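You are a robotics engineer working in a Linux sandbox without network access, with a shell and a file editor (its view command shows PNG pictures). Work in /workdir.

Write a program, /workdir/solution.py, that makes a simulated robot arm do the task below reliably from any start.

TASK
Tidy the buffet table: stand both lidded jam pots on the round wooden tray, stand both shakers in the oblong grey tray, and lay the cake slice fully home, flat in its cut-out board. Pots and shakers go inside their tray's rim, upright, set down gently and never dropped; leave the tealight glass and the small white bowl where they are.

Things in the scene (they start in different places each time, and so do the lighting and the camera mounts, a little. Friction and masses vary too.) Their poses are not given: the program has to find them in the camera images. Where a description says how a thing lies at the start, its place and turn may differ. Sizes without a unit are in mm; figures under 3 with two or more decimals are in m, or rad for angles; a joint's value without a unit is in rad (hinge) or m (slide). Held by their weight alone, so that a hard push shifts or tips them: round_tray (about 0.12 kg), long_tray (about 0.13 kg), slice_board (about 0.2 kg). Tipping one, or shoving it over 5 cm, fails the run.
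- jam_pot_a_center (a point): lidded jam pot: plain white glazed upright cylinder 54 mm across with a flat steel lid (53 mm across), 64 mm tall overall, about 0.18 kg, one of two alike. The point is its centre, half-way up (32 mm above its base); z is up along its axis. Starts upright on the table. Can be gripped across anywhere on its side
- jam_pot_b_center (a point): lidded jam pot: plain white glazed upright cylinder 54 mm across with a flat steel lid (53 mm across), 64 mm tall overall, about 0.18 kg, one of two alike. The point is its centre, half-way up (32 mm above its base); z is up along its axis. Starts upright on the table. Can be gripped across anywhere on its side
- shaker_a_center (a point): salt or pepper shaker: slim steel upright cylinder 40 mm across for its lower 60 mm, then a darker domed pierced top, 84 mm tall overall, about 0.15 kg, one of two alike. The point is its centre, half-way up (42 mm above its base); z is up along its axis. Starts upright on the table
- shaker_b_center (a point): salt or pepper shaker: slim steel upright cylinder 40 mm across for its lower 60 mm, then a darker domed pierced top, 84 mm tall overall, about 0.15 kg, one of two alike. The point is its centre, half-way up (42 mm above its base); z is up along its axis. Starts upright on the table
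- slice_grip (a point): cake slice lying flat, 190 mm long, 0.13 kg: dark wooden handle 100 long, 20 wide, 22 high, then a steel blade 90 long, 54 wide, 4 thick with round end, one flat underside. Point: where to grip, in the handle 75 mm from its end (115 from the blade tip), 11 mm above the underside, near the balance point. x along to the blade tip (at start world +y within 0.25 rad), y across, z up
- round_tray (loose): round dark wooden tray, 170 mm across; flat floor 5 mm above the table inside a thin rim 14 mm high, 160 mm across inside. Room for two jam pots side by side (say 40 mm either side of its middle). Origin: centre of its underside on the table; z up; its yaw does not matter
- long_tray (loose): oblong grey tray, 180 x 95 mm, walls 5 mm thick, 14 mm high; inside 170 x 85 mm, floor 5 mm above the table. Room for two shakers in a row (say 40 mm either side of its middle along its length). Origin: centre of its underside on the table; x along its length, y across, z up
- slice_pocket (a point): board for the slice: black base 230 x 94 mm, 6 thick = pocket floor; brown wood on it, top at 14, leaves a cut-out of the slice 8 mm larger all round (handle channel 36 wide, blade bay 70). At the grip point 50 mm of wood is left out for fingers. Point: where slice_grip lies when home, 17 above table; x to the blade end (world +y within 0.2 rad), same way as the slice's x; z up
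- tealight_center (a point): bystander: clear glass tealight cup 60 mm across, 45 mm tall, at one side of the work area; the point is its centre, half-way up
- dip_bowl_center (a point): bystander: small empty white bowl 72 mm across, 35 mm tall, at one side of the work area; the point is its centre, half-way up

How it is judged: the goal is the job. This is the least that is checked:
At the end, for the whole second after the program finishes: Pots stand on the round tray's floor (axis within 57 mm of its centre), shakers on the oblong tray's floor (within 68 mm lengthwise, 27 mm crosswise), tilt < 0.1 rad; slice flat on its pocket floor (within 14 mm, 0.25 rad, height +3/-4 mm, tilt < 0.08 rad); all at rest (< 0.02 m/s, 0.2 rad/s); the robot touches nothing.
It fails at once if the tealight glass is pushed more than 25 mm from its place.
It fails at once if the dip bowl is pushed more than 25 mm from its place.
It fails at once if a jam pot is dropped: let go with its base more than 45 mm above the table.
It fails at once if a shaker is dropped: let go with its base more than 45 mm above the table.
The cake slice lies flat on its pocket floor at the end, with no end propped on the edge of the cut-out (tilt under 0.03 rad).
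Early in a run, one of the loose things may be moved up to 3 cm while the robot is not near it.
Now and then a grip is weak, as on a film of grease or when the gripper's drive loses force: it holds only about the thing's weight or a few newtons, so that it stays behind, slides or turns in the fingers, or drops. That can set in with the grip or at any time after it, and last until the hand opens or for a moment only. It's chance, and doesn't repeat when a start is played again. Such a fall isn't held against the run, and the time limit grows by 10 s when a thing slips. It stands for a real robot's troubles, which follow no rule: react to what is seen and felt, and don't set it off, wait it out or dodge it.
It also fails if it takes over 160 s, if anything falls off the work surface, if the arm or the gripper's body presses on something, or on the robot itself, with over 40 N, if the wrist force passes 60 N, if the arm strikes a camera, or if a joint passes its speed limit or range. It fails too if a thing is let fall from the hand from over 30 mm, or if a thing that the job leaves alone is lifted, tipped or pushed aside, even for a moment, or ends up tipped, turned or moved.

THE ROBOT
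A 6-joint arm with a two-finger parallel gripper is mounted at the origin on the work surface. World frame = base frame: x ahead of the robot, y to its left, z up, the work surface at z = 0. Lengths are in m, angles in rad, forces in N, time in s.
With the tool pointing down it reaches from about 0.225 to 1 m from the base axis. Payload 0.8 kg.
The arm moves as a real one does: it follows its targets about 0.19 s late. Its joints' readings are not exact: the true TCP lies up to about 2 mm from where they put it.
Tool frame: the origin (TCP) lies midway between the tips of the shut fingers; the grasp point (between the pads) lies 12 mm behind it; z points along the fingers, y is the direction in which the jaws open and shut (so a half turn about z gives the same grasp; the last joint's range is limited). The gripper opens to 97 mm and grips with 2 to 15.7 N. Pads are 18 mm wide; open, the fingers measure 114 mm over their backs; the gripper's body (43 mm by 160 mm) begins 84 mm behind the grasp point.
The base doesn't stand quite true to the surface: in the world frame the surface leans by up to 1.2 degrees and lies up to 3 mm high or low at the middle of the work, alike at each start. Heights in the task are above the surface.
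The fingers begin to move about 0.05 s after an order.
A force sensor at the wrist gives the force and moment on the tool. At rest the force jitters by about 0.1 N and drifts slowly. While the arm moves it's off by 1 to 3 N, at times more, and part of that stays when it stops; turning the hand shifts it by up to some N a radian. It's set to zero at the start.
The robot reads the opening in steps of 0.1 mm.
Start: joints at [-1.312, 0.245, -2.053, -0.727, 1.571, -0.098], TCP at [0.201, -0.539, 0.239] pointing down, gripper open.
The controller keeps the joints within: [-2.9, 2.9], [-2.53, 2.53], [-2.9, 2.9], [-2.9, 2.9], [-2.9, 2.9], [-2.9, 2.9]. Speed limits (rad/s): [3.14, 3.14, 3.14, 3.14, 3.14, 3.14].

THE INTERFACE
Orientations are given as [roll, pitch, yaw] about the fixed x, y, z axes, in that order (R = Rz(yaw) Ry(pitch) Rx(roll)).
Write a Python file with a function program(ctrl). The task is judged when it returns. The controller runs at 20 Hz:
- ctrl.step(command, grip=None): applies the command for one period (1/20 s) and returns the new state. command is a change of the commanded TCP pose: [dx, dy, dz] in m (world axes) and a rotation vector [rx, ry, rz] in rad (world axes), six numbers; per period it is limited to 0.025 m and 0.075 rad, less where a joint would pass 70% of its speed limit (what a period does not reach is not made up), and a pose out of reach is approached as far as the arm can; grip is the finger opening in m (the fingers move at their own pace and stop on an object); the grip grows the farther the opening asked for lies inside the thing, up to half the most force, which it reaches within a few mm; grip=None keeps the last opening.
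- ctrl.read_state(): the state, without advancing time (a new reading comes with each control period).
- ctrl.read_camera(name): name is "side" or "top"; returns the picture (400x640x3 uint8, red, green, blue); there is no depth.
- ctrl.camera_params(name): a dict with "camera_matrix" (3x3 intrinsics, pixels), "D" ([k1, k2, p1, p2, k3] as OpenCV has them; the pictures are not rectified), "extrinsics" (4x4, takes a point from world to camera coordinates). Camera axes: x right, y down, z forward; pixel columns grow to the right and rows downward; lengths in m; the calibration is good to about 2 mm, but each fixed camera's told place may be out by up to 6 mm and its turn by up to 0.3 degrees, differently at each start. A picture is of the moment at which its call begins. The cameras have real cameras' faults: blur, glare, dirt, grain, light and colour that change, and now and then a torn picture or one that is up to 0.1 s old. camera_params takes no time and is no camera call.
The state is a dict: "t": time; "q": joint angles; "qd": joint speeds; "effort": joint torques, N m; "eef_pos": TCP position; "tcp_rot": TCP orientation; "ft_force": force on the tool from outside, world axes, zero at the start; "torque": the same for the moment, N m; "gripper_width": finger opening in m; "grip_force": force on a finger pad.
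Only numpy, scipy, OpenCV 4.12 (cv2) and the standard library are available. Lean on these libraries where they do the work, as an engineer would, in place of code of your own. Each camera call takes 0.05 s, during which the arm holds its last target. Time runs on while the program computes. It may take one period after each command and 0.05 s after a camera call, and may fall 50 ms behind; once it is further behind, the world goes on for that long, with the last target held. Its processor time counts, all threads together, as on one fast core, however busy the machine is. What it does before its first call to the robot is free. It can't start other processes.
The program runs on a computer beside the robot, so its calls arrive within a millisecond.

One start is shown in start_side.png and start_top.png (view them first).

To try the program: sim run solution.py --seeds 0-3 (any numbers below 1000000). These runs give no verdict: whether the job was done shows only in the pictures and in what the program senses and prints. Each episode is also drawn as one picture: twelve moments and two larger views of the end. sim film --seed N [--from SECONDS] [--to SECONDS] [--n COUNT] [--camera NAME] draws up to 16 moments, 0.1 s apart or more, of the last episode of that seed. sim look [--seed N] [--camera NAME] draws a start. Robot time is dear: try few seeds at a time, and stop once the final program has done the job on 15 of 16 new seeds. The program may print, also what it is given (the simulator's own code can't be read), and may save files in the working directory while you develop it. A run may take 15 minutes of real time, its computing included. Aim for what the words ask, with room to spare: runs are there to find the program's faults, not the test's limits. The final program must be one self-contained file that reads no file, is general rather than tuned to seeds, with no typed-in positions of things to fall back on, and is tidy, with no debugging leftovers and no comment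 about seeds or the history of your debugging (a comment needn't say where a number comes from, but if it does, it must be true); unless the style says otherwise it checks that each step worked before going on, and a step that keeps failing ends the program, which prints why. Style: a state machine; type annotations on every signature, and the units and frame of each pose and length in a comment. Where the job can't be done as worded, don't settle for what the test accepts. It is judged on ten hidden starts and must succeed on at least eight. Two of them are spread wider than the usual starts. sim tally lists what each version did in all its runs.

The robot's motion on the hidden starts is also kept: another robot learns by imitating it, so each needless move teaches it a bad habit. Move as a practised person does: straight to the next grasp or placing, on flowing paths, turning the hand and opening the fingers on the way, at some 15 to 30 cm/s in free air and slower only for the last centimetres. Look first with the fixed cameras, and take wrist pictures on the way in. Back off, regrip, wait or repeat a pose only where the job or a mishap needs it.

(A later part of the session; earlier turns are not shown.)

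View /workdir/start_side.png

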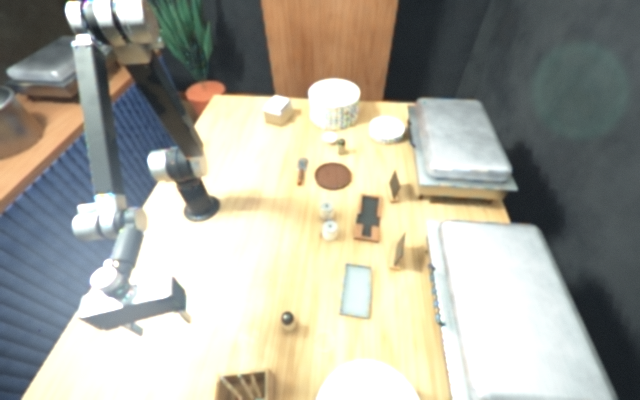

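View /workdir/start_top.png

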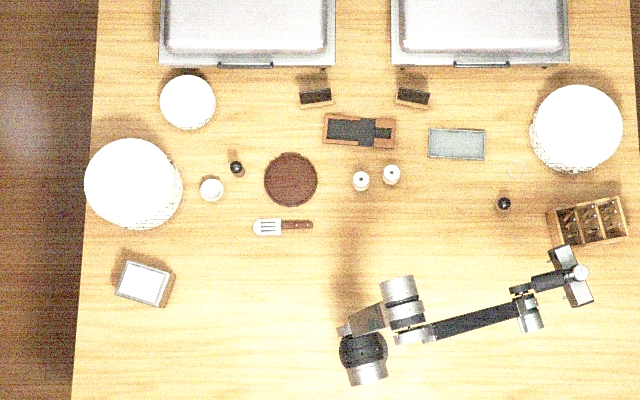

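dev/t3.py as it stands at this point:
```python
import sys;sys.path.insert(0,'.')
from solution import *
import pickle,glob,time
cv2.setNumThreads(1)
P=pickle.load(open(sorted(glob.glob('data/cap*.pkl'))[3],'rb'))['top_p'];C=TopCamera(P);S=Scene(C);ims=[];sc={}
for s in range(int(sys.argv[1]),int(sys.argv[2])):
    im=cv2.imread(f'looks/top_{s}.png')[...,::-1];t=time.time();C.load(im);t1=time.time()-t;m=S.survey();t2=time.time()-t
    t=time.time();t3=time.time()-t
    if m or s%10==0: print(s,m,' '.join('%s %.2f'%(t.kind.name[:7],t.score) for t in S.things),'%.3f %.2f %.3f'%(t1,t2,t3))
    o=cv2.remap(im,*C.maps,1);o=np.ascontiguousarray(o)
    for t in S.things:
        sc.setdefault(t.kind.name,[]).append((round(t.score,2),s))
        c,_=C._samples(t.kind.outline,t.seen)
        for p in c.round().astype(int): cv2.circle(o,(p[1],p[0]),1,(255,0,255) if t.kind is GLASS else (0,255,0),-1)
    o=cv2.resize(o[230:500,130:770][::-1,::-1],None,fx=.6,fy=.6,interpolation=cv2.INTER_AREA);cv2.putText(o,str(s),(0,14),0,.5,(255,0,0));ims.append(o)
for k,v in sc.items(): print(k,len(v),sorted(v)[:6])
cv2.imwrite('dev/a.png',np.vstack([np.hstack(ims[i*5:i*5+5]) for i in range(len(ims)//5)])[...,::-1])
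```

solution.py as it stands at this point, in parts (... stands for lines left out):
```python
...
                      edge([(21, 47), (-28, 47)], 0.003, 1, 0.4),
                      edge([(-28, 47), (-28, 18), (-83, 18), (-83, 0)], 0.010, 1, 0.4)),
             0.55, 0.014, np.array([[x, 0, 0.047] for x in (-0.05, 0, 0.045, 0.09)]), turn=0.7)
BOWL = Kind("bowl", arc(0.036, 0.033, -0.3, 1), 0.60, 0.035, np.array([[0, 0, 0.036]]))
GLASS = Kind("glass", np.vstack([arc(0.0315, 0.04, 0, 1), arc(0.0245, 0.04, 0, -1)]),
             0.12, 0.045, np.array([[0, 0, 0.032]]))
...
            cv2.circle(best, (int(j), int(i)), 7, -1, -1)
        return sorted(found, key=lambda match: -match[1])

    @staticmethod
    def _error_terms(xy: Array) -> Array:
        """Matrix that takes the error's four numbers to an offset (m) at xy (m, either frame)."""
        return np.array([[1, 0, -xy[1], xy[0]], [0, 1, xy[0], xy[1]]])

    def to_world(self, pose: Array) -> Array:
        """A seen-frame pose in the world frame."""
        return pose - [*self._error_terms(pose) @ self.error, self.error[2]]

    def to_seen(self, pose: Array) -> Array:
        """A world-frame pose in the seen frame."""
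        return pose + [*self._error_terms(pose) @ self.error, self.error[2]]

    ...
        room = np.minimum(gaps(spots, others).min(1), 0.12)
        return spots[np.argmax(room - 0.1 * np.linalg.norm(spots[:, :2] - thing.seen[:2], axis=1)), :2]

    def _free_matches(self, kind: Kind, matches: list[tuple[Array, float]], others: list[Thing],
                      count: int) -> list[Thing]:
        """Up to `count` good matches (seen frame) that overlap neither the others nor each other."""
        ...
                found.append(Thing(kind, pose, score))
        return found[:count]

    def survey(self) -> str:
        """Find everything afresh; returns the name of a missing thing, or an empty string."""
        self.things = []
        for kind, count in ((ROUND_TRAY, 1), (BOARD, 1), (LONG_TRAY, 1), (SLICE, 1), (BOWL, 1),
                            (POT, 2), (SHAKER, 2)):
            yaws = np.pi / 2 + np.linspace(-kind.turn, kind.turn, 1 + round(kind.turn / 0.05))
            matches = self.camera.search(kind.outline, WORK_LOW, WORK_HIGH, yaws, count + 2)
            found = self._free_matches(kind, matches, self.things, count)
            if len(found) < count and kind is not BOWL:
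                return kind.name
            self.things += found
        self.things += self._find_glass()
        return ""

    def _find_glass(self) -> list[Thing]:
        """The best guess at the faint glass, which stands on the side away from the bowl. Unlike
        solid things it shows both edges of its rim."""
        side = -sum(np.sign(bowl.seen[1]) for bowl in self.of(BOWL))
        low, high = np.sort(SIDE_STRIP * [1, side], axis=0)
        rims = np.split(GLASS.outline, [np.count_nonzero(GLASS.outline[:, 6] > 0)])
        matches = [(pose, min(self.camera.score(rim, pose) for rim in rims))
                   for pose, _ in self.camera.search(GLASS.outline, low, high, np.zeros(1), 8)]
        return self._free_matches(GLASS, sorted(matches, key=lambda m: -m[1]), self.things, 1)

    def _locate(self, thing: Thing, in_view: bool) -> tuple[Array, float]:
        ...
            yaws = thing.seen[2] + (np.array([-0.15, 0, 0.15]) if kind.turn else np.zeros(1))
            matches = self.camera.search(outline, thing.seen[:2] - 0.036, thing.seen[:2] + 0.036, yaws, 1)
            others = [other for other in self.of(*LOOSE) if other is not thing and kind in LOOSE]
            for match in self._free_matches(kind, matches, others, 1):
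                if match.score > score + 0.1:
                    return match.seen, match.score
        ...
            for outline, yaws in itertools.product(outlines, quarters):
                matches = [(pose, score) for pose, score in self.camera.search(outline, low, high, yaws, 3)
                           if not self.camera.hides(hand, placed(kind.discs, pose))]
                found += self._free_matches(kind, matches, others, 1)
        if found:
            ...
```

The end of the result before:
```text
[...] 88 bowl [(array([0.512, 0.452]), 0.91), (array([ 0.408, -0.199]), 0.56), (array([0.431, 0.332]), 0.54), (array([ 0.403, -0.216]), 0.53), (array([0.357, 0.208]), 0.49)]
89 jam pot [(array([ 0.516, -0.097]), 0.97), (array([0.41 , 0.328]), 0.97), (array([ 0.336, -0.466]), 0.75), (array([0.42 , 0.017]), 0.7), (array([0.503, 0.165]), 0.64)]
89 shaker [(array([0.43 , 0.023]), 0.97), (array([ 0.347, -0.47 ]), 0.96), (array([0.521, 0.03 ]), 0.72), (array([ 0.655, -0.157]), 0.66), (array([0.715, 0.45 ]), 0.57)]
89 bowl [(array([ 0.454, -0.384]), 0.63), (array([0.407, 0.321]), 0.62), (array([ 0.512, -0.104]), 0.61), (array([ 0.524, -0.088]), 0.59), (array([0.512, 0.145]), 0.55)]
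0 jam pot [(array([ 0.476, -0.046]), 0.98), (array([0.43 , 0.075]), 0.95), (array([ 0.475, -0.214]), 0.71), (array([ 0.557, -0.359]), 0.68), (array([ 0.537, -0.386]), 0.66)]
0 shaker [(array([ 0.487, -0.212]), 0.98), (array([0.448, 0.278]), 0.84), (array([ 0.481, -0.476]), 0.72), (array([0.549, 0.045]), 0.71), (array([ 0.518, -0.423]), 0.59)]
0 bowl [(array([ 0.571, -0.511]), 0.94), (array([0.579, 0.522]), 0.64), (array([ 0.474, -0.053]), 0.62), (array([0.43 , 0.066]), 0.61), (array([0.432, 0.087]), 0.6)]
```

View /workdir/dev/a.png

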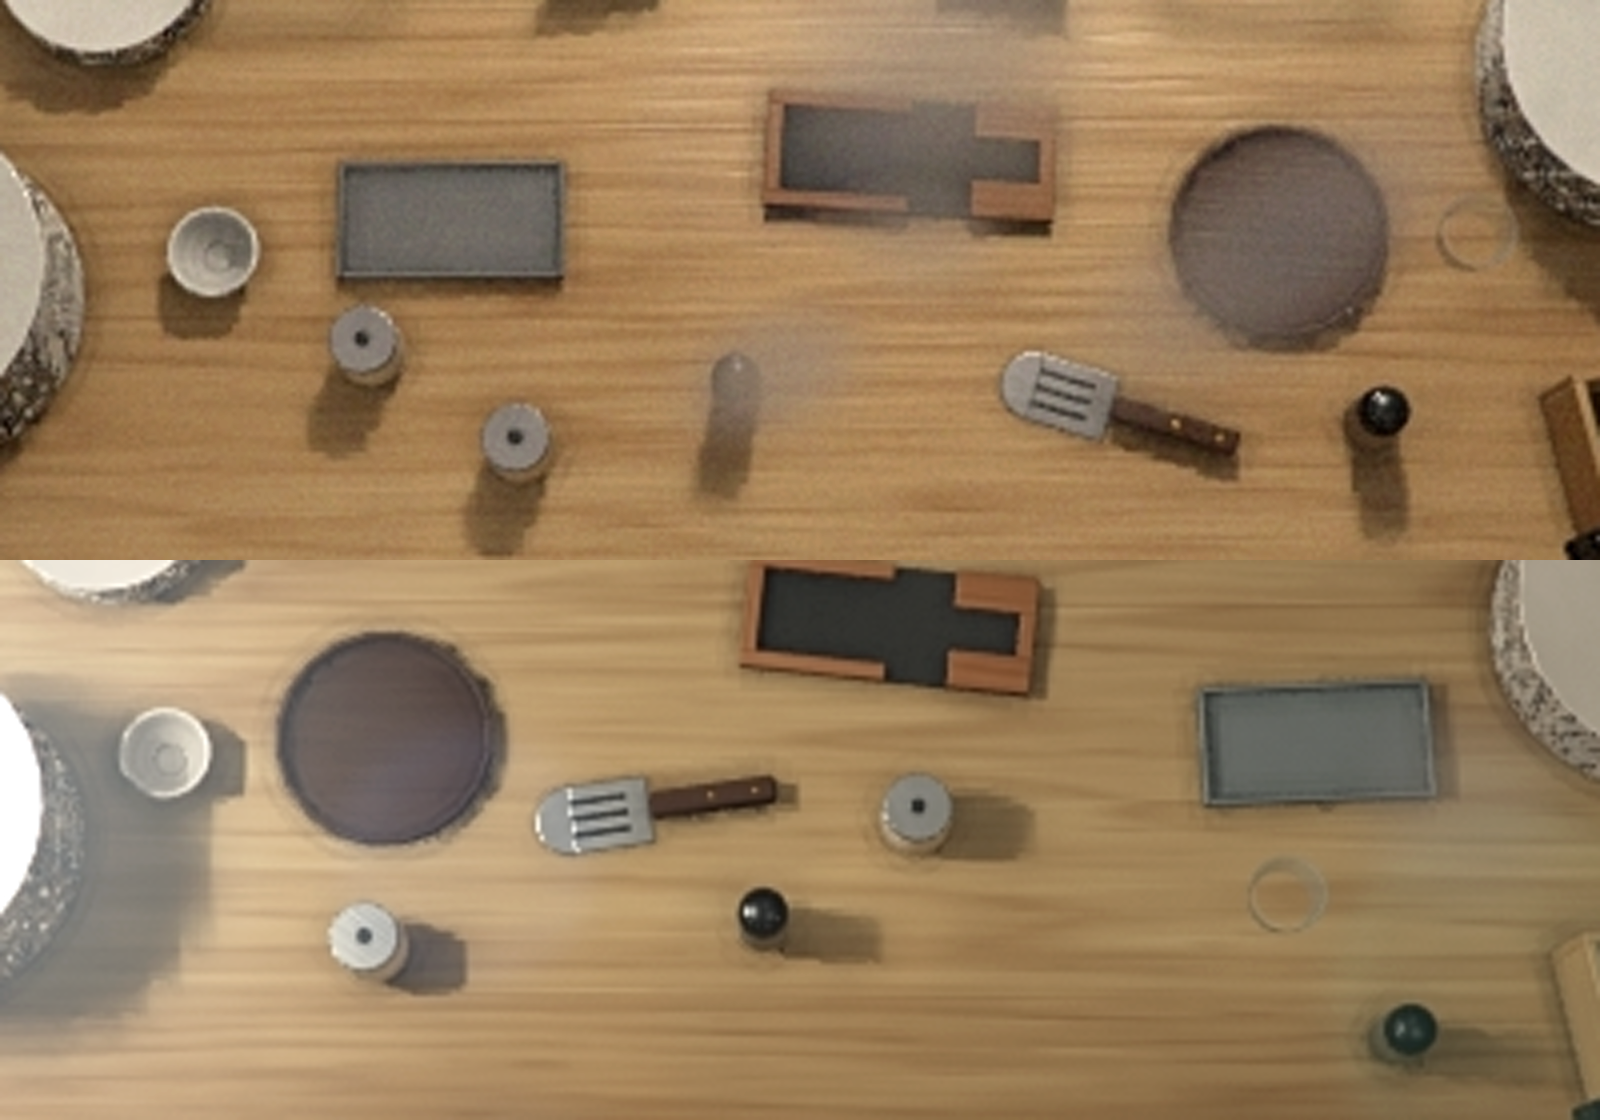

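```bash
cd /workdir; python3 - <<'E'
s=open('solution.py').read()
def rep(a,b):
    global s
    assert a in s,a
    s=s.replace(a,b)
a=s.index("        self.things = []\n        for kind, count in");b=s.index("        self.things += self._find_glass()")
s=s[:a]+'''        self.things = []
        # The large things come first. The small round ones resemble each other, so the best match
        # of any of them is taken in turn.
        for counts in ({ROUND_TRAY: 1, BOARD: 1, LONG_TRAY: 1, SLICE: 1}, {POT: 2, SHAKER: 2, BOWL: 1}):
            matches = []
            for kind, count in counts.items():
                yaws = np.pi / 2 + np.linspace(-kind.turn, kind.turn, 1 + round(kind.turn / 0.05))
                matches += [(kind, match) for match in self.camera.search(
                    kind.outline, WORK_LOW, WORK_HIGH, yaws, 2 if kind.turn else 4 * count)]
            for kind, match in sorted(matches, key=lambda item: -item[1][1]):
                if len(self.of(kind)) < counts[kind]:
                    self.things += self._first_free(kind, [match], self.things)
            for kind, count in counts.items():
                if len(self.of(kind)) < count and kind is not BOWL:
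                    return kind.name
'''+s[b:]
a=s.index("    def _free_matches");b=s.index("    def survey(self) -> str")
s=s[:a]+'''    @staticmethod
    def _first_free(kind: Kind, matches: list[tuple[Array, float]], others: list[Thing]) -> list[Thing]:
        """The first good match (seen frame), if any, that overlaps none of the other things."""
        for pose, score in matches:
            discs = placed(kind.discs, pose)
            if score >= kind.min_score and all(
                    gaps(discs, placed(other.kind.discs, other.seen)).min() > -0.016 for other in others):
                return [Thing(kind, pose, score)]
        return []

'''+s[b:]
rep("self._free_matches(GLASS, sorted(matches, key=lambda m: -m[1]), self.things, 1)","self._first_free(GLASS, sorted(matches, key=lambda match: -match[1]), self.things)")
rep("self._free_matches(kind, matches, others, 1)","self._first_free(kind, matches, others)")
rep("arc(0.036, 0.033, -0.3, 1), 0.60","arc(0.0355, 0.033, -0.7, 1), 0.55")
open('solution.py','w').write(s)
E
python3 dev/t3.py 0 160 | grep -v "^[0-9]*0  "; python3 - <<'E'
import cv2
im=cv2.imread('/workdir/dev/a.png');cv2.imwrite('/workdir/dev/a.png',im[:162*19])
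E
cat solution.py | awk 'length>110' | wc -l; python3 -m pyflakes solution.py 2>/dev/null; cat solution.py
```

```text
88 shaker cake sl 0.87 oblong  0.85 slice b 0.80 round t 0.63 shaker 0.97 jam pot 0.95 jam pot 0.95 bowl 0.90 0.019 0.61 0.000
cake slice 160 [(0.72, 79), (0.74, 65), (0.77, 83), (0.78, 56), (0.79, 155), (0.81, 41)]
round tray 160 [(0.63, 88), (0.68, 122), (0.76, 123), (0.77, 23), (0.78, 39), (0.79, 61)]
slice board 160 [(0.8, 88), (0.85, 82), (0.86, 148), (0.88, 115), (0.88, 123), (0.88, 155)]
oblong tray 160 [(0.49, 56), (0.73, 31), (0.73, 65), (0.73, 120), (0.74, 9), (0.74, 18)]
shaker 319 [(0.84, 0), (0.89, 68), (0.92, 39), (0.92, 151), (0.93, 39), (0.94, 97)]
jam pot 320 [(0.74, 123), (0.78, 144), (0.79, 56), (0.8, 9), (0.81, 9), (0.81, 18)]
bowl 159 [(0.64, 51), (0.71, 44), (0.72, 87), (0.76, 34), (0.76, 150), (0.77, 76)]
glass 157 [(0.15, 105), (0.16, 9), (0.19, 28), (0.19, 78), (0.19, 116), (0.2, 134)]
4
"""Tidy the buffet: jam pots on the round tray, shakers in the oblong tray, slice in its board.

Things are found in the top camera by matching their outlines and are watched for the rest of the
run. The camera's mounting error is worked out from where it sees the robot's own foot and hand.

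Lengths are in m, angles in rad, forces in N and times in s. Unless a comment says otherwise:
  world frame   the robot's base frame, z up
  seen frame    the world frame as the top camera's told (slightly wrong) pose gives it
  pose          [x, y, yaw] of a thing on the table
  hand pose     [x, y, z, yaw, tilt] of the TCP in the world frame. At zero the fingers point down
                and the jaws open along y; tilt leans the gripper's body towards the heading yaw
  disc          [x, y, radius], part of a footprint in plan view
"""
from __future__ import annotations

import itertools
from dataclasses import dataclass
from enum import Enum, auto
from typing import Any, Callable

import cv2
import numpy as np
from scipy.ndimage import gaussian_filter1d
from scipy.spatial.distance import cdist
from scipy.spatial.transform import Rotation

Array = np.ndarray

PERIOD = 0.05            # s, control period
CRUISE = 0.28            # m/s in free air
ACCELERATION = 0.9       # m/s^2, along a path
CORNERING = 1.4          # m/s^2, across it
TURN_RATE = 0.9          # rad/s of the hand's yaw
TILT_RATE = 0.6          # rad/s of its tilt
MAX_STEP = 0.022         # m per period, inside the controller's limit
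MAX_TURN = 0.068         # rad per period, inside the controller's limit
WRIST_RANGE = 2.75       # rad, the part of the last joint's range that is used
ARM_OFFSET = 0.056       # m, from the plane of the first joint sideways to the TCP
PAD_DEPTH = 0.012        # m, from the TCP back to the grasp point
SIDE_MARGIN = 0.015      # m, things nearer than this in plan view are passed over
TOP_MARGIN = 0.022       # m, kept above the things passed over
LOW_FLIGHT = 0.06        # m above the table, clears the glass even where it cannot be seen
LOOK_AHEAD = 0.17        # m in plan view short of a goal, where the last picture is taken
TOUCH_FORCE = 3.0        # N, upward, that shows a thing to be standing
BUMP_FORCE = 12.0        # N, that shows a collision
FIRM_GRIP = 5.0          # N on a pad
MAX_TRIES = 6            # per thing
DOUBT_PLACED = 0.015     # m, how far from where it was set down a thing may be
DOUBT_LOST = 0.09        # m, the same for a thing that was dropped or has vanished
WORK_LOW = np.array([0.25, -0.60])    # m, world xy: corners of the area that is searched
WORK_HIGH = np.array([0.75, 0.60])
SIDE_STRIP = np.array([[0.34, 0.30], [0.70, 0.55]])   # m, world x and |y|: searched for the glass
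ROOMY_X, ROOMY_Y = 0.75, 0.50         # m, world: the gripper's body is best kept within these


def table_z(xy: Array) -> float:
    """World height (m) of the surface at world xy (m); the plane was measured by touch."""
    return float(-0.0020 + 0.0018 * xy[0] - 0.0066 * xy[1])


def rot2(angle: float) -> Array:
    """Plane rotation by an angle (rad)."""
    return np.array([[np.cos(angle), -np.sin(angle)], [np.sin(angle), np.cos(angle)]])


def wrap(angle: float) -> float:
    """The same angle (rad) within half a turn of zero."""
    return float((angle + np.pi) % (2 * np.pi) - np.pi)


def placed(rows: Array, pose: Array) -> Array:
    """Rows that begin with xy (m) in a thing's own frame, with xy moved to the frame of its pose."""
    return np.column_stack([rows[:, :2] @ rot2(pose[2]).T + pose[:2], rows[:, 2:]])


def gaps(a: Array, b: Array) -> Array:
    """Plan-view gap (m) from each disc of a to each disc of b, both in one frame."""
    return cdist(a[:, :2], b[:, :2]) - a[:, 2:3] - b[:, 2]


# ---------------------------------------------------------------------------------------- models
# An outline has one row per edge point: x, y, z (m, in the thing's own frame, z above its base),
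# the outward normal nx, ny, and how surely the picture gets lighter and warmer along the normal.

def arc(radius: float, z: float, light: float, warm: float, start: float = 0.0,
        stop: float = 2 * np.pi, centre_x: float = 0.0) -> Array:
    """Outline of a circular arc; lengths in m and angles in rad, own frame."""
    count = round(max(radius / 0.004, 3) * (stop - start))
    angle = start + (np.arange(count) + 0.5) * (stop - start) / count
    normal = np.column_stack([np.cos(angle), np.sin(angle)])
    return np.column_stack([radius * normal + [centre_x, 0], np.full(count, z), normal,
                            np.tile([light, warm], (count, 1))])


def edge(corners_mm: list[tuple[float, float]], z: float, light: float, warm: float) -> Array:
    """Outline through corners (mm, own frame) listed anticlockwise, at height z (m)."""
    rows = []
    corners = np.array(corners_mm) / 1000
    for a, b in zip(corners, corners[1:]):
        length = np.linalg.norm(b - a)
        count = max(1, int(length / 0.005))
        dx, dy = (b - a) / length
        points = a + np.outer((np.arange(count) + 0.5) / count, b - a)
        rows.append(np.column_stack([points, np.tile([z, dy, -dx, light, warm], (count, 1))]))
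    return np.vstack(rows)


def mirrored(*parts: Array) -> Array:
    """A whole outline from the parts on the +y side of a symmetric thing."""
    half = np.vstack(parts)
    return np.vstack([half, half * [1, -1, 1, 1, -1, 1, 1]])


def slice_outline(on_black: bool) -> Array:
    """The cake slice as it looks on wood, or on the black floor of its pocket."""
    blade, handle = ((-1, 0), (0, -0.4)) if on_black else ((0, 1), (0.5, 0))
    slots = [edge([(87, y + 2.5 * side), (44, y + 2.5 * side)][::side], 0.004, 0.5, 0)
             for y, side in ((0, 1), (13, 1), (13, -1))]
    rivets = [arc(0.0035, 0.022, -0.6, 0, stop=np.pi, centre_x=x) for x in (-0.0225, -0.0585)]
    return mirrored(arc(0.027, 0.004, *blade, stop=np.pi / 2, centre_x=0.088),
                    edge([(88, 27), (25, 27), (25, 10)], 0.004, *blade),
                    edge([(25, 0), (25, 10)], 0.018, 1, 0),
                    edge([(25, 10), (-75, 10), (-75, 0)], 0.018, *handle), *slots, *rivets)


def pot_outline(light: float, warm: float) -> Array:
    """A pot's lid, with the given contrast at its edge, and the dark knob on it."""
    return np.vstack([arc(0.027, 0.062, light, warm), arc(0.006, 0.064, 1.8, 0)])


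@dataclass(frozen=True, eq=False)
class Kind:
    """What is known beforehand about one sort of thing."""
    name: str
    outline: Array
    min_score: float          # the least match score (0 to 1) that counts as seeing it
    height: float             # m, above its base
    discs: Array              # footprint, m, own frame
    turn: float = 0.0         # rad either side of world +y searched for its x axis; 0 if round
    width: float = 0.0        # m, between the pads when gripped
    opening: float = 0.0      # m, between the pads before and after
    tip_height: float = 0.0   # m, of the fingertips above its base when gripped


POT = Kind("jam pot", pot_outline(0, 1), 0.70, 0.064, np.array([[0, 0, 0.027]]),
           width=0.054, opening=0.082, tip_height=0.025)
SHAKER = Kind("shaker", arc(0.0195, 0.065, 1, 0), 0.76, 0.084, np.array([[0, 0, 0.020]]),
              width=0.040, opening=0.068, tip_height=0.033)
# A fallen thing has its origin under its middle and x towards its top.
FALLEN_POT = Kind("fallen jam pot",
                  mirrored(edge([(33, 0), (33, 24)], 0.035, 0, 2),
                           edge([(29, 26), (21, 26)], 0.027, 0, 0.3),
                           edge([(20, 0), (20, 15)], 0.052, -1, 0),
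                           edge([(20, 15), (20, 25)], 0.044, -1, 0),
                           edge([(19, 27), (-33, 27), (-33, 0)], 0.027, -0.8, 0.8)),
                  0.50, 0.054, np.array([[x, 0, 0.029] for x in (-0.012, 0.012)]),
                  turn=np.pi, width=0.054, opening=0.082, tip_height=0.019)
FALLEN_SHAKER = Kind("fallen shaker",
                     mirrored(arc(0.019, 0.022, 1, 0, stop=np.pi / 2, centre_x=0.023),
                              edge([(21, 17), (21, 0)], 0.035, 1.5, 0),
                              edge([(18, 20), (-42, 20), (-42, 0)], 0.022, 0, 0.8)),
                     0.52, 0.040, np.array([[x, 0, 0.021] for x in (-0.025, 0, 0.022)]),
                     turn=np.pi, width=0.040, opening=0.068, tip_height=0.012)
SLICE = Kind("cake slice", slice_outline(on_black=False), 0.55, 0.022,
             np.array([[-0.06, 0, 0.018], [-0.03, 0, 0.018], [0, 0, 0.018], [0.045, 0, 0.034],
                       [0.088, 0, 0.028]]), turn=1.1, width=0.020, opening=0.042, tip_height=0.006)
ROUND_TRAY = Kind("round tray", arc(0.085, 0.012, 1, 0), 0.45, 0.014, np.array([[0, 0, 0.085]]))
LONG_TRAY = Kind("oblong tray",
                 mirrored(edge([(90, 0), (90, 47.5), (-90, 47.5), (-90, 0)], 0.008, 0.35, 1)),
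                 0.38, 0.014, np.array([[x, 0, 0.048] for x in (-0.045, 0, 0.045)]), turn=0.7)
BOARD = Kind("slice board",
             mirrored(edge([(123, 0), (123, 35), (21, 35), (21, 47)], 0.010, 1, 0.4),
                      edge([(21, 47), (-28, 47)], 0.003, 1, 0.4),
                      edge([(-28, 47), (-28, 18), (-83, 18), (-83, 0)], 0.010, 1, 0.4)),
             0.55, 0.014, np.array([[x, 0, 0.047] for x in (-0.05, 0, 0.045, 0.09)]), turn=0.7)
BOWL = Kind("bowl", arc(0.0355, 0.033, -0.7, 1), 0.55, 0.035, np.array([[0, 0, 0.036]]))
GLASS = Kind("glass", np.vstack([arc(0.0315, 0.04, 0, 1), arc(0.0245, 0.04, 0, -1)]),
             0.12, 0.045, np.array([[0, 0, 0.032]]))

FOOT = np.vstack([arc(0.072, 0.005, 1, 0.5, 0.8, 2.4), arc(0.072, 0.005, 1, 0.5, -1.75, -0.85)])
BODY_BOTTOM, BODY_TOP = 0.096, 0.160      # m above the TCP: the gripper's body in the pictures

LOOSE = (POT, SHAKER, SLICE, FALLEN_POT, FALLEN_SHAKER)
UPRIGHT = {FALLEN_POT: POT, FALLEN_SHAKER: SHAKER}
HOLDER = {POT: ROUND_TRAY, SHAKER: LONG_TRAY, SLICE: BOARD}
FLOOR = {ROUND_TRAY: 0.005, LONG_TRAY: 0.005, BOARD: 0.006}        # m above the table
SLOTS = {POT: (-0.037, 0.037), SHAKER: (-0.04, 0.04), SLICE: (0.0,)}   # m along the holder's x
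IN_HOLDER = {POT: pot_outline(-0.7, 0.4), SLICE: slice_outline(on_black=True)}   # outlines there
HOME_TOLERANCE = {POT: 0.012, SHAKER: 0.015, SLICE: 0.006}         # m from the slot


# ---------------------------------------------------------------------------------------- vision

class TopCamera:
    """Matches outlines in a plan view made from the top camera, and learns the camera's error."""

    CELL = 0.002                          # m, size of a plan-view cell
    ORIGIN = np.array([-0.20, -0.90])     # m, seen-frame xy of cell (0, 0)
    SHAPE = (620, 900)                    # cells along x and y

    def __init__(self, params: dict[str, Any]) -> None:
        extrinsics = np.array(params["extrinsics"])
        rotation, shift = extrinsics[:3, :3], extrinsics[:3, 3]
        self.eye = -rotation.T @ shift    # m, seen frame
        cell_to_table = np.array([[0, self.CELL, self.ORIGIN[0]], [self.CELL, 0, self.ORIGIN[1]],
                                  [0, 0, 1]])
        cell_to_ray = np.column_stack([rotation[:, :2], shift]) @ cell_to_table
        self.maps = cv2.initUndistortRectifyMap(
            np.array(params["camera_matrix"]), np.array(params["D"]), np.linalg.inv(cell_to_ray),
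            np.eye(3), self.SHAPE[::-1], cv2.CV_32FC1)
        # Seen minus world position: shift in x and y (m), turn (rad) and scale about the base.
        self.error = np.zeros(4)
        self.covariance = np.diag(np.square([0.007, 0.007, 0.0025, 0.004]))
        self.fine = self.sharp = self.coarse = np.zeros((*self.SHAPE, 4), np.float32)

    def load(self, picture: Array) -> None:
        """Turn a picture into plan-view gradients of lightness and warmth. `fine` and `coarse` level
        off at 1 just above the grain, to recognise things; `sharp` keeps its peaks, to place them."""
        smooth = cv2.GaussianBlur(picture.astype(np.float32), (0, 0), 0.6)
        grey = cv2.cvtColor(smooth, cv2.COLOR_RGB2GRAY) + 10
        warmth = (smooth[..., 0] - smooth[..., 2]) / np.median(grey[::8, ::8])
        fine, sharp = [], []
        for channel, floor in ((np.log(grey), 0.012), (warmth, 0.005)):
            plan = cv2.remap(channel, *self.maps, cv2.INTER_LINEAR, borderMode=cv2.BORDER_REPLICATE)
            along_x = cv2.Sobel(plan, -1, 0, 1, scale=1 / 8)
            along_y = cv2.Sobel(plan, -1, 1, 0, scale=1 / 8)
            size = cv2.magnitude(along_x, along_y)
            grain = max(floor, 4 * float(np.median(size[220:470:4, 200:700:4])))
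            for planes, level in ((fine, grain), (sharp, 5 * grain)):
                scale = np.sqrt(size * size + level * level)
                planes += [along_x / scale, along_y / scale]
        self.fine, self.sharp = cv2.merge(fine), cv2.merge(sharp)
        self.coarse = cv2.pyrDown(self.fine)

    def on_table(self, points: Array) -> Array:
        """Where the camera's rays through points (m, xyz) meet z = 0 (m, xy); seen frame."""
        stretch = self.eye[2] / (self.eye[2] - points[..., 2:])
        return self.eye[:2] + (points[..., :2] - self.eye[:2]) * stretch

    def _samples(self, outline: Array, pose: Array) -> tuple[Array, Array]:
        """Cells and gradient weights of an outline at a pose (seen frame)."""
        points = placed(outline[:, :3], pose) + [0, 0, table_z(pose)]
        normal = outline[:, 3:5] @ rot2(pose[2]).T
        weights = np.hstack([normal * outline[:, 5:6], normal * outline[:, 6:7]])
        return (self.on_table(points) - self.ORIGIN) / self.CELL, weights / np.abs(outline[:, 5:]).sum()

    def _fits(self, field: Array, outline: Array, pose: Array, shifts: Array) -> Array:
        """The fit to a gradient field of an outline at a pose, for each xy shift (m); seen frame."""
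        cells, weights = self._samples(outline, pose)
        cells = (cells + shifts[:, None] / self.CELL)[..., ::-1].astype(np.float32)
        return cv2.remap(field, cells, None, cv2.INTER_LINEAR).reshape(len(shifts), -1) @ weights.ravel()

    def score(self, outline: Array, pose: Array) -> float:
        """How well an outline at a pose (seen frame) fits the picture; 1 is perfect."""
< truncated lines 265-709 >
..._yaw(home, kind.opening, scene.obstacles(thing), pick_yaw)

    def pick() -> Array:
        x, y, heading = scene.pose(thing)
        return np.array([x, y, pick_height(scene, thing, pick_yaw), pick_yaw + heading - pose[2], 0.0])

    def place() -> Array:
        x, y, heading = slot = scene.slot(kind, along)
        z = table_z(slot) + FLOOR[HOLDER[kind]] + kind.tip_height
        return np.array([x, y, z, place_yaw + heading - home[2], 0.0])

    return Transfer(thing, pick, place, pick_yaw - pose[2], kind)


def plan_upending(scene: Scene, thing: Thing) -> Transfer | None:
    """Stand a fallen thing on a free spot: grip it leaning towards its top, and swing the hand a
    quarter turn about the jaws' axis. None if there is no room for that."""
    pose, spot, obstacles = scene.pose(thing), scene.free_spot(thing), scene.obstacles(thing)
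    lying = np.array([*pose[:2], pick_height(scene, thing, pose[2]) + PAD_DEPTH])
    standing = np.array([*spot, table_z(spot) + UPRIGHT[thing.kind].height / 2])
    options = []
    for half_turns, lean in itertools.product(range(-2, 3), np.radians([15, 25, 35, 45, 60])):
        way = (-1) ** half_turns
        pick = leaning(lying, wrap(pose[2]) + half_turns * np.pi, way * lean)
        pick_room = leaning_room(pick, thing.kind.opening, obstacles)
        for yaw in np.arange(-3, 3.1, 0.3) if pick_room > 0 else ():
            place = leaning(standing, yaw, way * (lean - np.pi / 2))
            room = min(pick_room, leaning_room(place, thing.kind.opening, obstacles), 0.03)
            if room > 0:
                options.append((room - 0.003 * abs(yaw - pick[3]) - 0.005 * abs(lean - np.pi / 4), pick, place))
    if not options:
        return None
    _, pick, place = max(options, key=lambda option: option[0])
    return Transfer(thing, lambda: pick, lambda: place, pick[3] - pose[2], UPRIGHT[thing.kind])


# --------------------------------------------------------------------------------- state machine

class State(Enum):
    """The steps of the job."""
    SURVEY = auto()
    CHOOSE = auto()
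    REACH = auto()
    GRIP = auto()
    CARRY = auto()
    RELEASE = auto()
    INSPECT = auto()
    DONE = auto()
    FAILED = auto()


class Tidier:
    """The job as a state machine: each state's method does its step and returns the next state."""

    def __init__(self, ctrl: Any) -> None:
        self.ctrl = ctrl
        self.camera = TopCamera(ctrl.camera_params("top"))
        self.scene = Scene(self.camera)
        self.arm = Arm(ctrl)
        self.job: Transfer           # set by CHOOSE
        self.rise = 0.0              # m, straight up, that frees the fingers from where they are
        self.held_width = 0.0        # m, the opening on the thing when it was gripped
        self.reason = ""             # why the job failed

    def run(self) -> None:
        """Step through the states until the job is done or has failed."""
        steps = {State.SURVEY: self.survey, State.CHOOSE: self.choose, State.REACH: self.reach,
                 State.GRIP: self.grip, State.CARRY: self.carry, State.RELEASE: self.release,
                 State.INSPECT: self.inspect}
        state = State.SURVEY
        while state in steps:
            state = steps[state]()
        print("Done: everything was seen in its place." if state is State.DONE
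              else f"Stopped: {self.reason}.")

    def survey(self) -> State:
        """Locate the robot and everything on the table from the start pose."""
        for frames in (3, 5, 7):
            self.take_picture(frames)
            missing = self.scene.survey()
            if not missing:
                self.camera.learn(FOOT, np.zeros(3), 0.0015)
                self.camera.learn_from_hand(self.arm.hand)
                return State.CHOOSE
        return self.fail(f"no {missing} found in the top camera")

    def choose(self) -> State:
        """Plan the next transfer, for the least travel. A thing in sight is preferred, and the slice
        comes last, when the camera's error is known best."""
        scene = self.scene
        astray = [thing for thing in scene.of(*LOOSE) if not scene.is_home(thing) or thing.doubt >= DOUBT_LOST]
        if any(thing.doubt for thing in astray or scene.things):
            return State.INSPECT
        if not astray:
            return State.DONE

        def travel(order: tuple[Thing, ...]) -> float:
            stops = [self.arm.target[:2]]
            for thing in order:
                stops += [scene.pose(thing)[:2], scene.slot(thing.kind, 0.0)[:2]]
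            return float(np.linalg.norm(np.diff(stops, axis=0), axis=1).sum()
                         + 10 * (order[-1].kind is not SLICE) + 0.5 * (not order[0].fresh))

        fallen = scene.of(*UPRIGHT)
        job = next(filter(None, (plan_upending(scene, thing) for thing in fallen)), None)
        if not job:
            orders = [order for order in itertools.permutations(t for t in astray if t not in fallen)
                      if order and scene.free_slots(order[0])]
            if not orders:
                return self.fail(f"there is no room to move the {astray[0].kind.name}")
            thing, *rest = min(orders, key=travel)
            # The first of a pair leaves the nearer slot to the second, which need not pass over it.
            twin = next((other for other in rest if other.kind is thing.kind), thing)
            along = max(scene.free_slots(thing), key=lambda along: np.linalg.norm(
                scene.slot(thing.kind, along)[:2] - scene.pose(twin)[:2]))
            job = plan_homing(scene, thing, along, self.arm.target[3])
        self.job = job
        job.thing.tries += 1
        if job.thing.tries > MAX_TRIES:
            return self.fail(f"the {job.thing.kind.name} is still not home after {MAX_TRIES} tries")
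        return State.REACH

    def reach(self) -> State:
        """Bring the open fingers down around the thing."""
        arm, kind = self.arm, self.job.thing.kind
        if self.fly(self.job.pick, kind.height - kind.tip_height + 0.012, 0.04, kind.opening, self.bumped):
            arm.hold_until(lambda: arm.has_arrived() or self.bumped(), 0.5)
            if not self.bumped():
                return State.GRIP
        arm.stop()
        return self.mishap("the hand ran into something on the way")

    def grip(self) -> State:
        """Close the fingers and check that they hold the thing firmly."""
        arm, kind = self.arm, self.job.thing.kind
        arm.opening = kind.width - 0.018
        arm.step(arm.target)
        arm.step(arm.target)
        self.look_at_rest()
        firm = arm.hold_until(lambda: arm.state["grip_force"] > FIRM_GRIP, 0.8)
        arm.step(arm.target)
        if abs(arm.width - kind.width) > 0.006:
            return self.mishap(f"the fingers closed to {1000 * arm.width:.0f} mm")
        if not firm:
            self.open_fingers()
            return self.retry(State.GRIP, "the grip is weak")
        self.held_width = arm.width
        self.rise = max(kind.height - kind.tip_height, 0.03)
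        return State.CARRY

    def carry(self) -> State:
        """Take the thing to its place and lower it until it stands."""
        arm, job = self.arm, self.job
        lifts: list[float] = []      # N, upward force on the tool in each period

        def arrived() -> bool:
            return bool(np.linalg.norm(arm.hand[:2] - job.place()[:2]) < 0.006)

        def must_stop() -> bool:
            lifts.append(arm.force[2])
            touched = arrived() and lifts[-1] - np.median(lifts[-15:]) > TOUCH_FORCE
            return touched or self.lost_hold() or self.bumped()

        stopped = not self.fly(job.place, 0.03, 0.015, arm.opening, must_stop, job)
        for _ in range(0 if stopped else 24):
            arm.step(arm.target - [0, 0, 0.0005, 0, 0])
            if must_stop():
                break
        if not self.lost_hold():
            arm.stop()
            if not arrived():
                return self.retry(State.CARRY, "it ran into something on the way")
        grasp = arm.hand[:3] - attitude(arm.hand).apply([0, 0, PAD_DEPTH])
        heading = arm.hand[3] - job.turn if job.becomes.turn else 0.0
        job.thing.kind, job.thing.seen = job.becomes, self.camera.to_seen(np.array([*grasp[:2], heading]))
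        return self.mishap("it slipped out of the fingers") if self.lost_hold() else State.RELEASE

    def release(self) -> State:
        """Open the fingers; whether the thing is home is seen once the arm has moved on."""
        arm, thing = self.arm, self.job.thing
        arm.opening = thing.kind.opening
        arm.step(arm.target)
        self.look_at_rest()
        if not self.open_fingers():
            return self.fail("the fingers do not open")
        thing.doubt = DOUBT_PLACED
        self.rise = thing.kind.height - thing.kind.tip_height + 0.012
        return State.CHOOSE

    def inspect(self) -> State:
        """Draw the arm aside, just far enough, and find the things in doubt."""
        arm, scene = self.arm, self.scene
        unsure = [thing for thing in scene.things if thing.doubt]
        worst = max(unsure, key=lambda thing: thing.doubt)
        if worst.doubt > 3.5 * DOUBT_LOST:
            return self.fail(f"the {worst.kind.name} cannot be found again")
        discs = np.vstack([scene.discs(thing) + [0, 0, thing.doubt] for thing in unsure])
        yaw = arm.target[3]
        spots = [np.array([reach * np.cos(bearing), reach * np.sin(bearing), 0.15, yaw, 0.0])
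                 for reach in np.arange(0.32, 0.63, 0.06) for bearing in np.arange(-1.2, 1.21, 0.08)]
        spot = min((spot for spot in spots if abs(spot[1]) < 0.45 and wrist_allows(spot, yaw)),
                   key=lambda spot: np.linalg.norm(spot - arm.target) + 10 * self.camera.hides(spot, discs))
        if not self.fly(lambda: spot, 0.0, 0.05, arm.opening, self.bumped):
            arm.stop()
            return self.fail("the hand ran into something while drawing aside")
        self.rise = 0.0
        arm.hold_until(lambda: np.linalg.norm(arm.hand - arm.target) < 0.01, 0.5)
        self.look(None, 3)
        for thing in unsure:
            if thing.doubt:
                scene.find_again(thing, arm.hand)
        return State.CHOOSE

    def fail(self, reason: str) -> State:
        """Give up, for the reason given."""
        self.reason = reason
        return State.FAILED

    def report(self, what: str) -> None:
        """Print what went wrong with the thing being moved."""
        print(f"{self.arm.state['t']:.1f} s, {self.job.thing.kind.name}: {what}")

    def retry(self, state: State, what: str) -> State:
        """Do a step that went wrong once more, unless the thing's tries are used up."""
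        self.report(what)
        self.job.thing.tries += 1
        return state if self.job.thing.tries <= MAX_TRIES else self.fail(f"{what}, time after time")

    def mishap(self, what: str) -> State:
        """After a step went wrong, go and look for the thing with the fingers open."""
        thing = self.job.thing
        self.report(what)
        self.rise = max(table_z(self.arm.hand) + thing.kind.height + TOP_MARGIN - self.arm.target[2], 0.0)
        self.arm.opening = thing.kind.opening
        if self.rise and not self.open_fingers():
            return self.fail("the fingers do not open")
        thing.doubt = DOUBT_LOST
        return State.INSPECT

    def open_fingers(self) -> bool:
        """Open the fingers until they are clear of the thing; False if they stick."""
        kind = self.job.thing.kind
        self.arm.opening = kind.opening
        return self.arm.hold_until(lambda: self.arm.width > kind.width + 0.008, 1.0)

    def bumped(self) -> bool:
        """Whether the hand has run into something."""
        return bool(np.linalg.norm(self.arm.force) > BUMP_FORCE)

    def lost_hold(self) -> bool:
        """Whether the fingers have closed past the thing they held."""
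        return self.arm.width < self.held_width - 0.005

    def take_picture(self, frames: int) -> None:
        """Load a top picture; the median of several frames sheds grain and tears."""
        pictures = [self.ctrl.read_camera("top") for _ in range(frames)]
        self.camera.load(np.median(pictures, axis=0) if frames > 1 else pictures[0])

    def look(self, held: Thing | None, frames: int = 1) -> None:
        """Bring the scene up to date, looking again if something seems to have changed."""
        for _ in range(3):
            self.take_picture(frames)
            if not self.scene.track(self.arm.hand, held):
                break

    def look_at_rest(self) -> None:
        """While the fingers move, update the scene and the camera's error, unless the hand leans."""
        if not leans(self.arm.target):
            self.look(self.job.thing)
            self.camera.learn_from_hand(self.arm.hand)

    def fly(self, goal: Callable[[], Array], sink: float, last_speed: float, opening: float,
            alarm: Callable[[], bool], load: Transfer | None = None) -> bool:
        """Arch over to a goal hand pose, which may shift with the picture taken on the way, and end
        with `sink` m straight down, slowing to `last_speed` (m/s). The fingers go to `opening` (m)
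        once they are clear. Returns False as soon as the alarm goes."""
        arm, planned, held = self.arm, goal(), load.thing if load else None
        leaning_flight = leans(arm.target) or leans(planned)
        moving, hang = finger_discs(max(opening, arm.width)), 0.0
        if leaning_flight:             # a leaning hand sweeps wide and low
            moving, hang = np.array([[0, 0, 0.3]]), 0.05
        elif load:
            carried = placed(load.thing.kind.discs, np.array([0, 0, -load.turn]))
            moving, hang = np.vstack([moving, carried]), load.thing.kind.tip_height
        clear_z = arm.target[2] + self.rise - 0.002
        poses = timed(arch(arm.target, planned, self.rise, sink, moving, hang,
                           self.scene.obstacles(held)), last_speed)
        far = np.flatnonzero(np.linalg.norm(poses[:, :2] - planned[:2], axis=1) > LOOK_AHEAD)
        look_at = far[-1] if len(far) and sink and not leaning_flight else -1
        shift, wanted = np.zeros(5), np.zeros(5)
        for i, pose in enumerate(poses):
            shift += 0.25 * (wanted - shift)
            if arm.hand[2] > clear_z:
                arm.opening = opening
            if i == look_at - 1:       # the picture takes a period: split the jump around it
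                arm.step((pose + poses[i + 1]) / 2 + shift)
            elif i == look_at:
                self.look(held)
                wanted = goal() - planned
            else:
                arm.step(pose + shift)
            if alarm():
                return False
        arm.opening = opening
        return True


def program(ctrl: Any) -> None:
    """Entry point."""
    cv2.setNumThreads(1)
    Tidier(ctrl).run()
```

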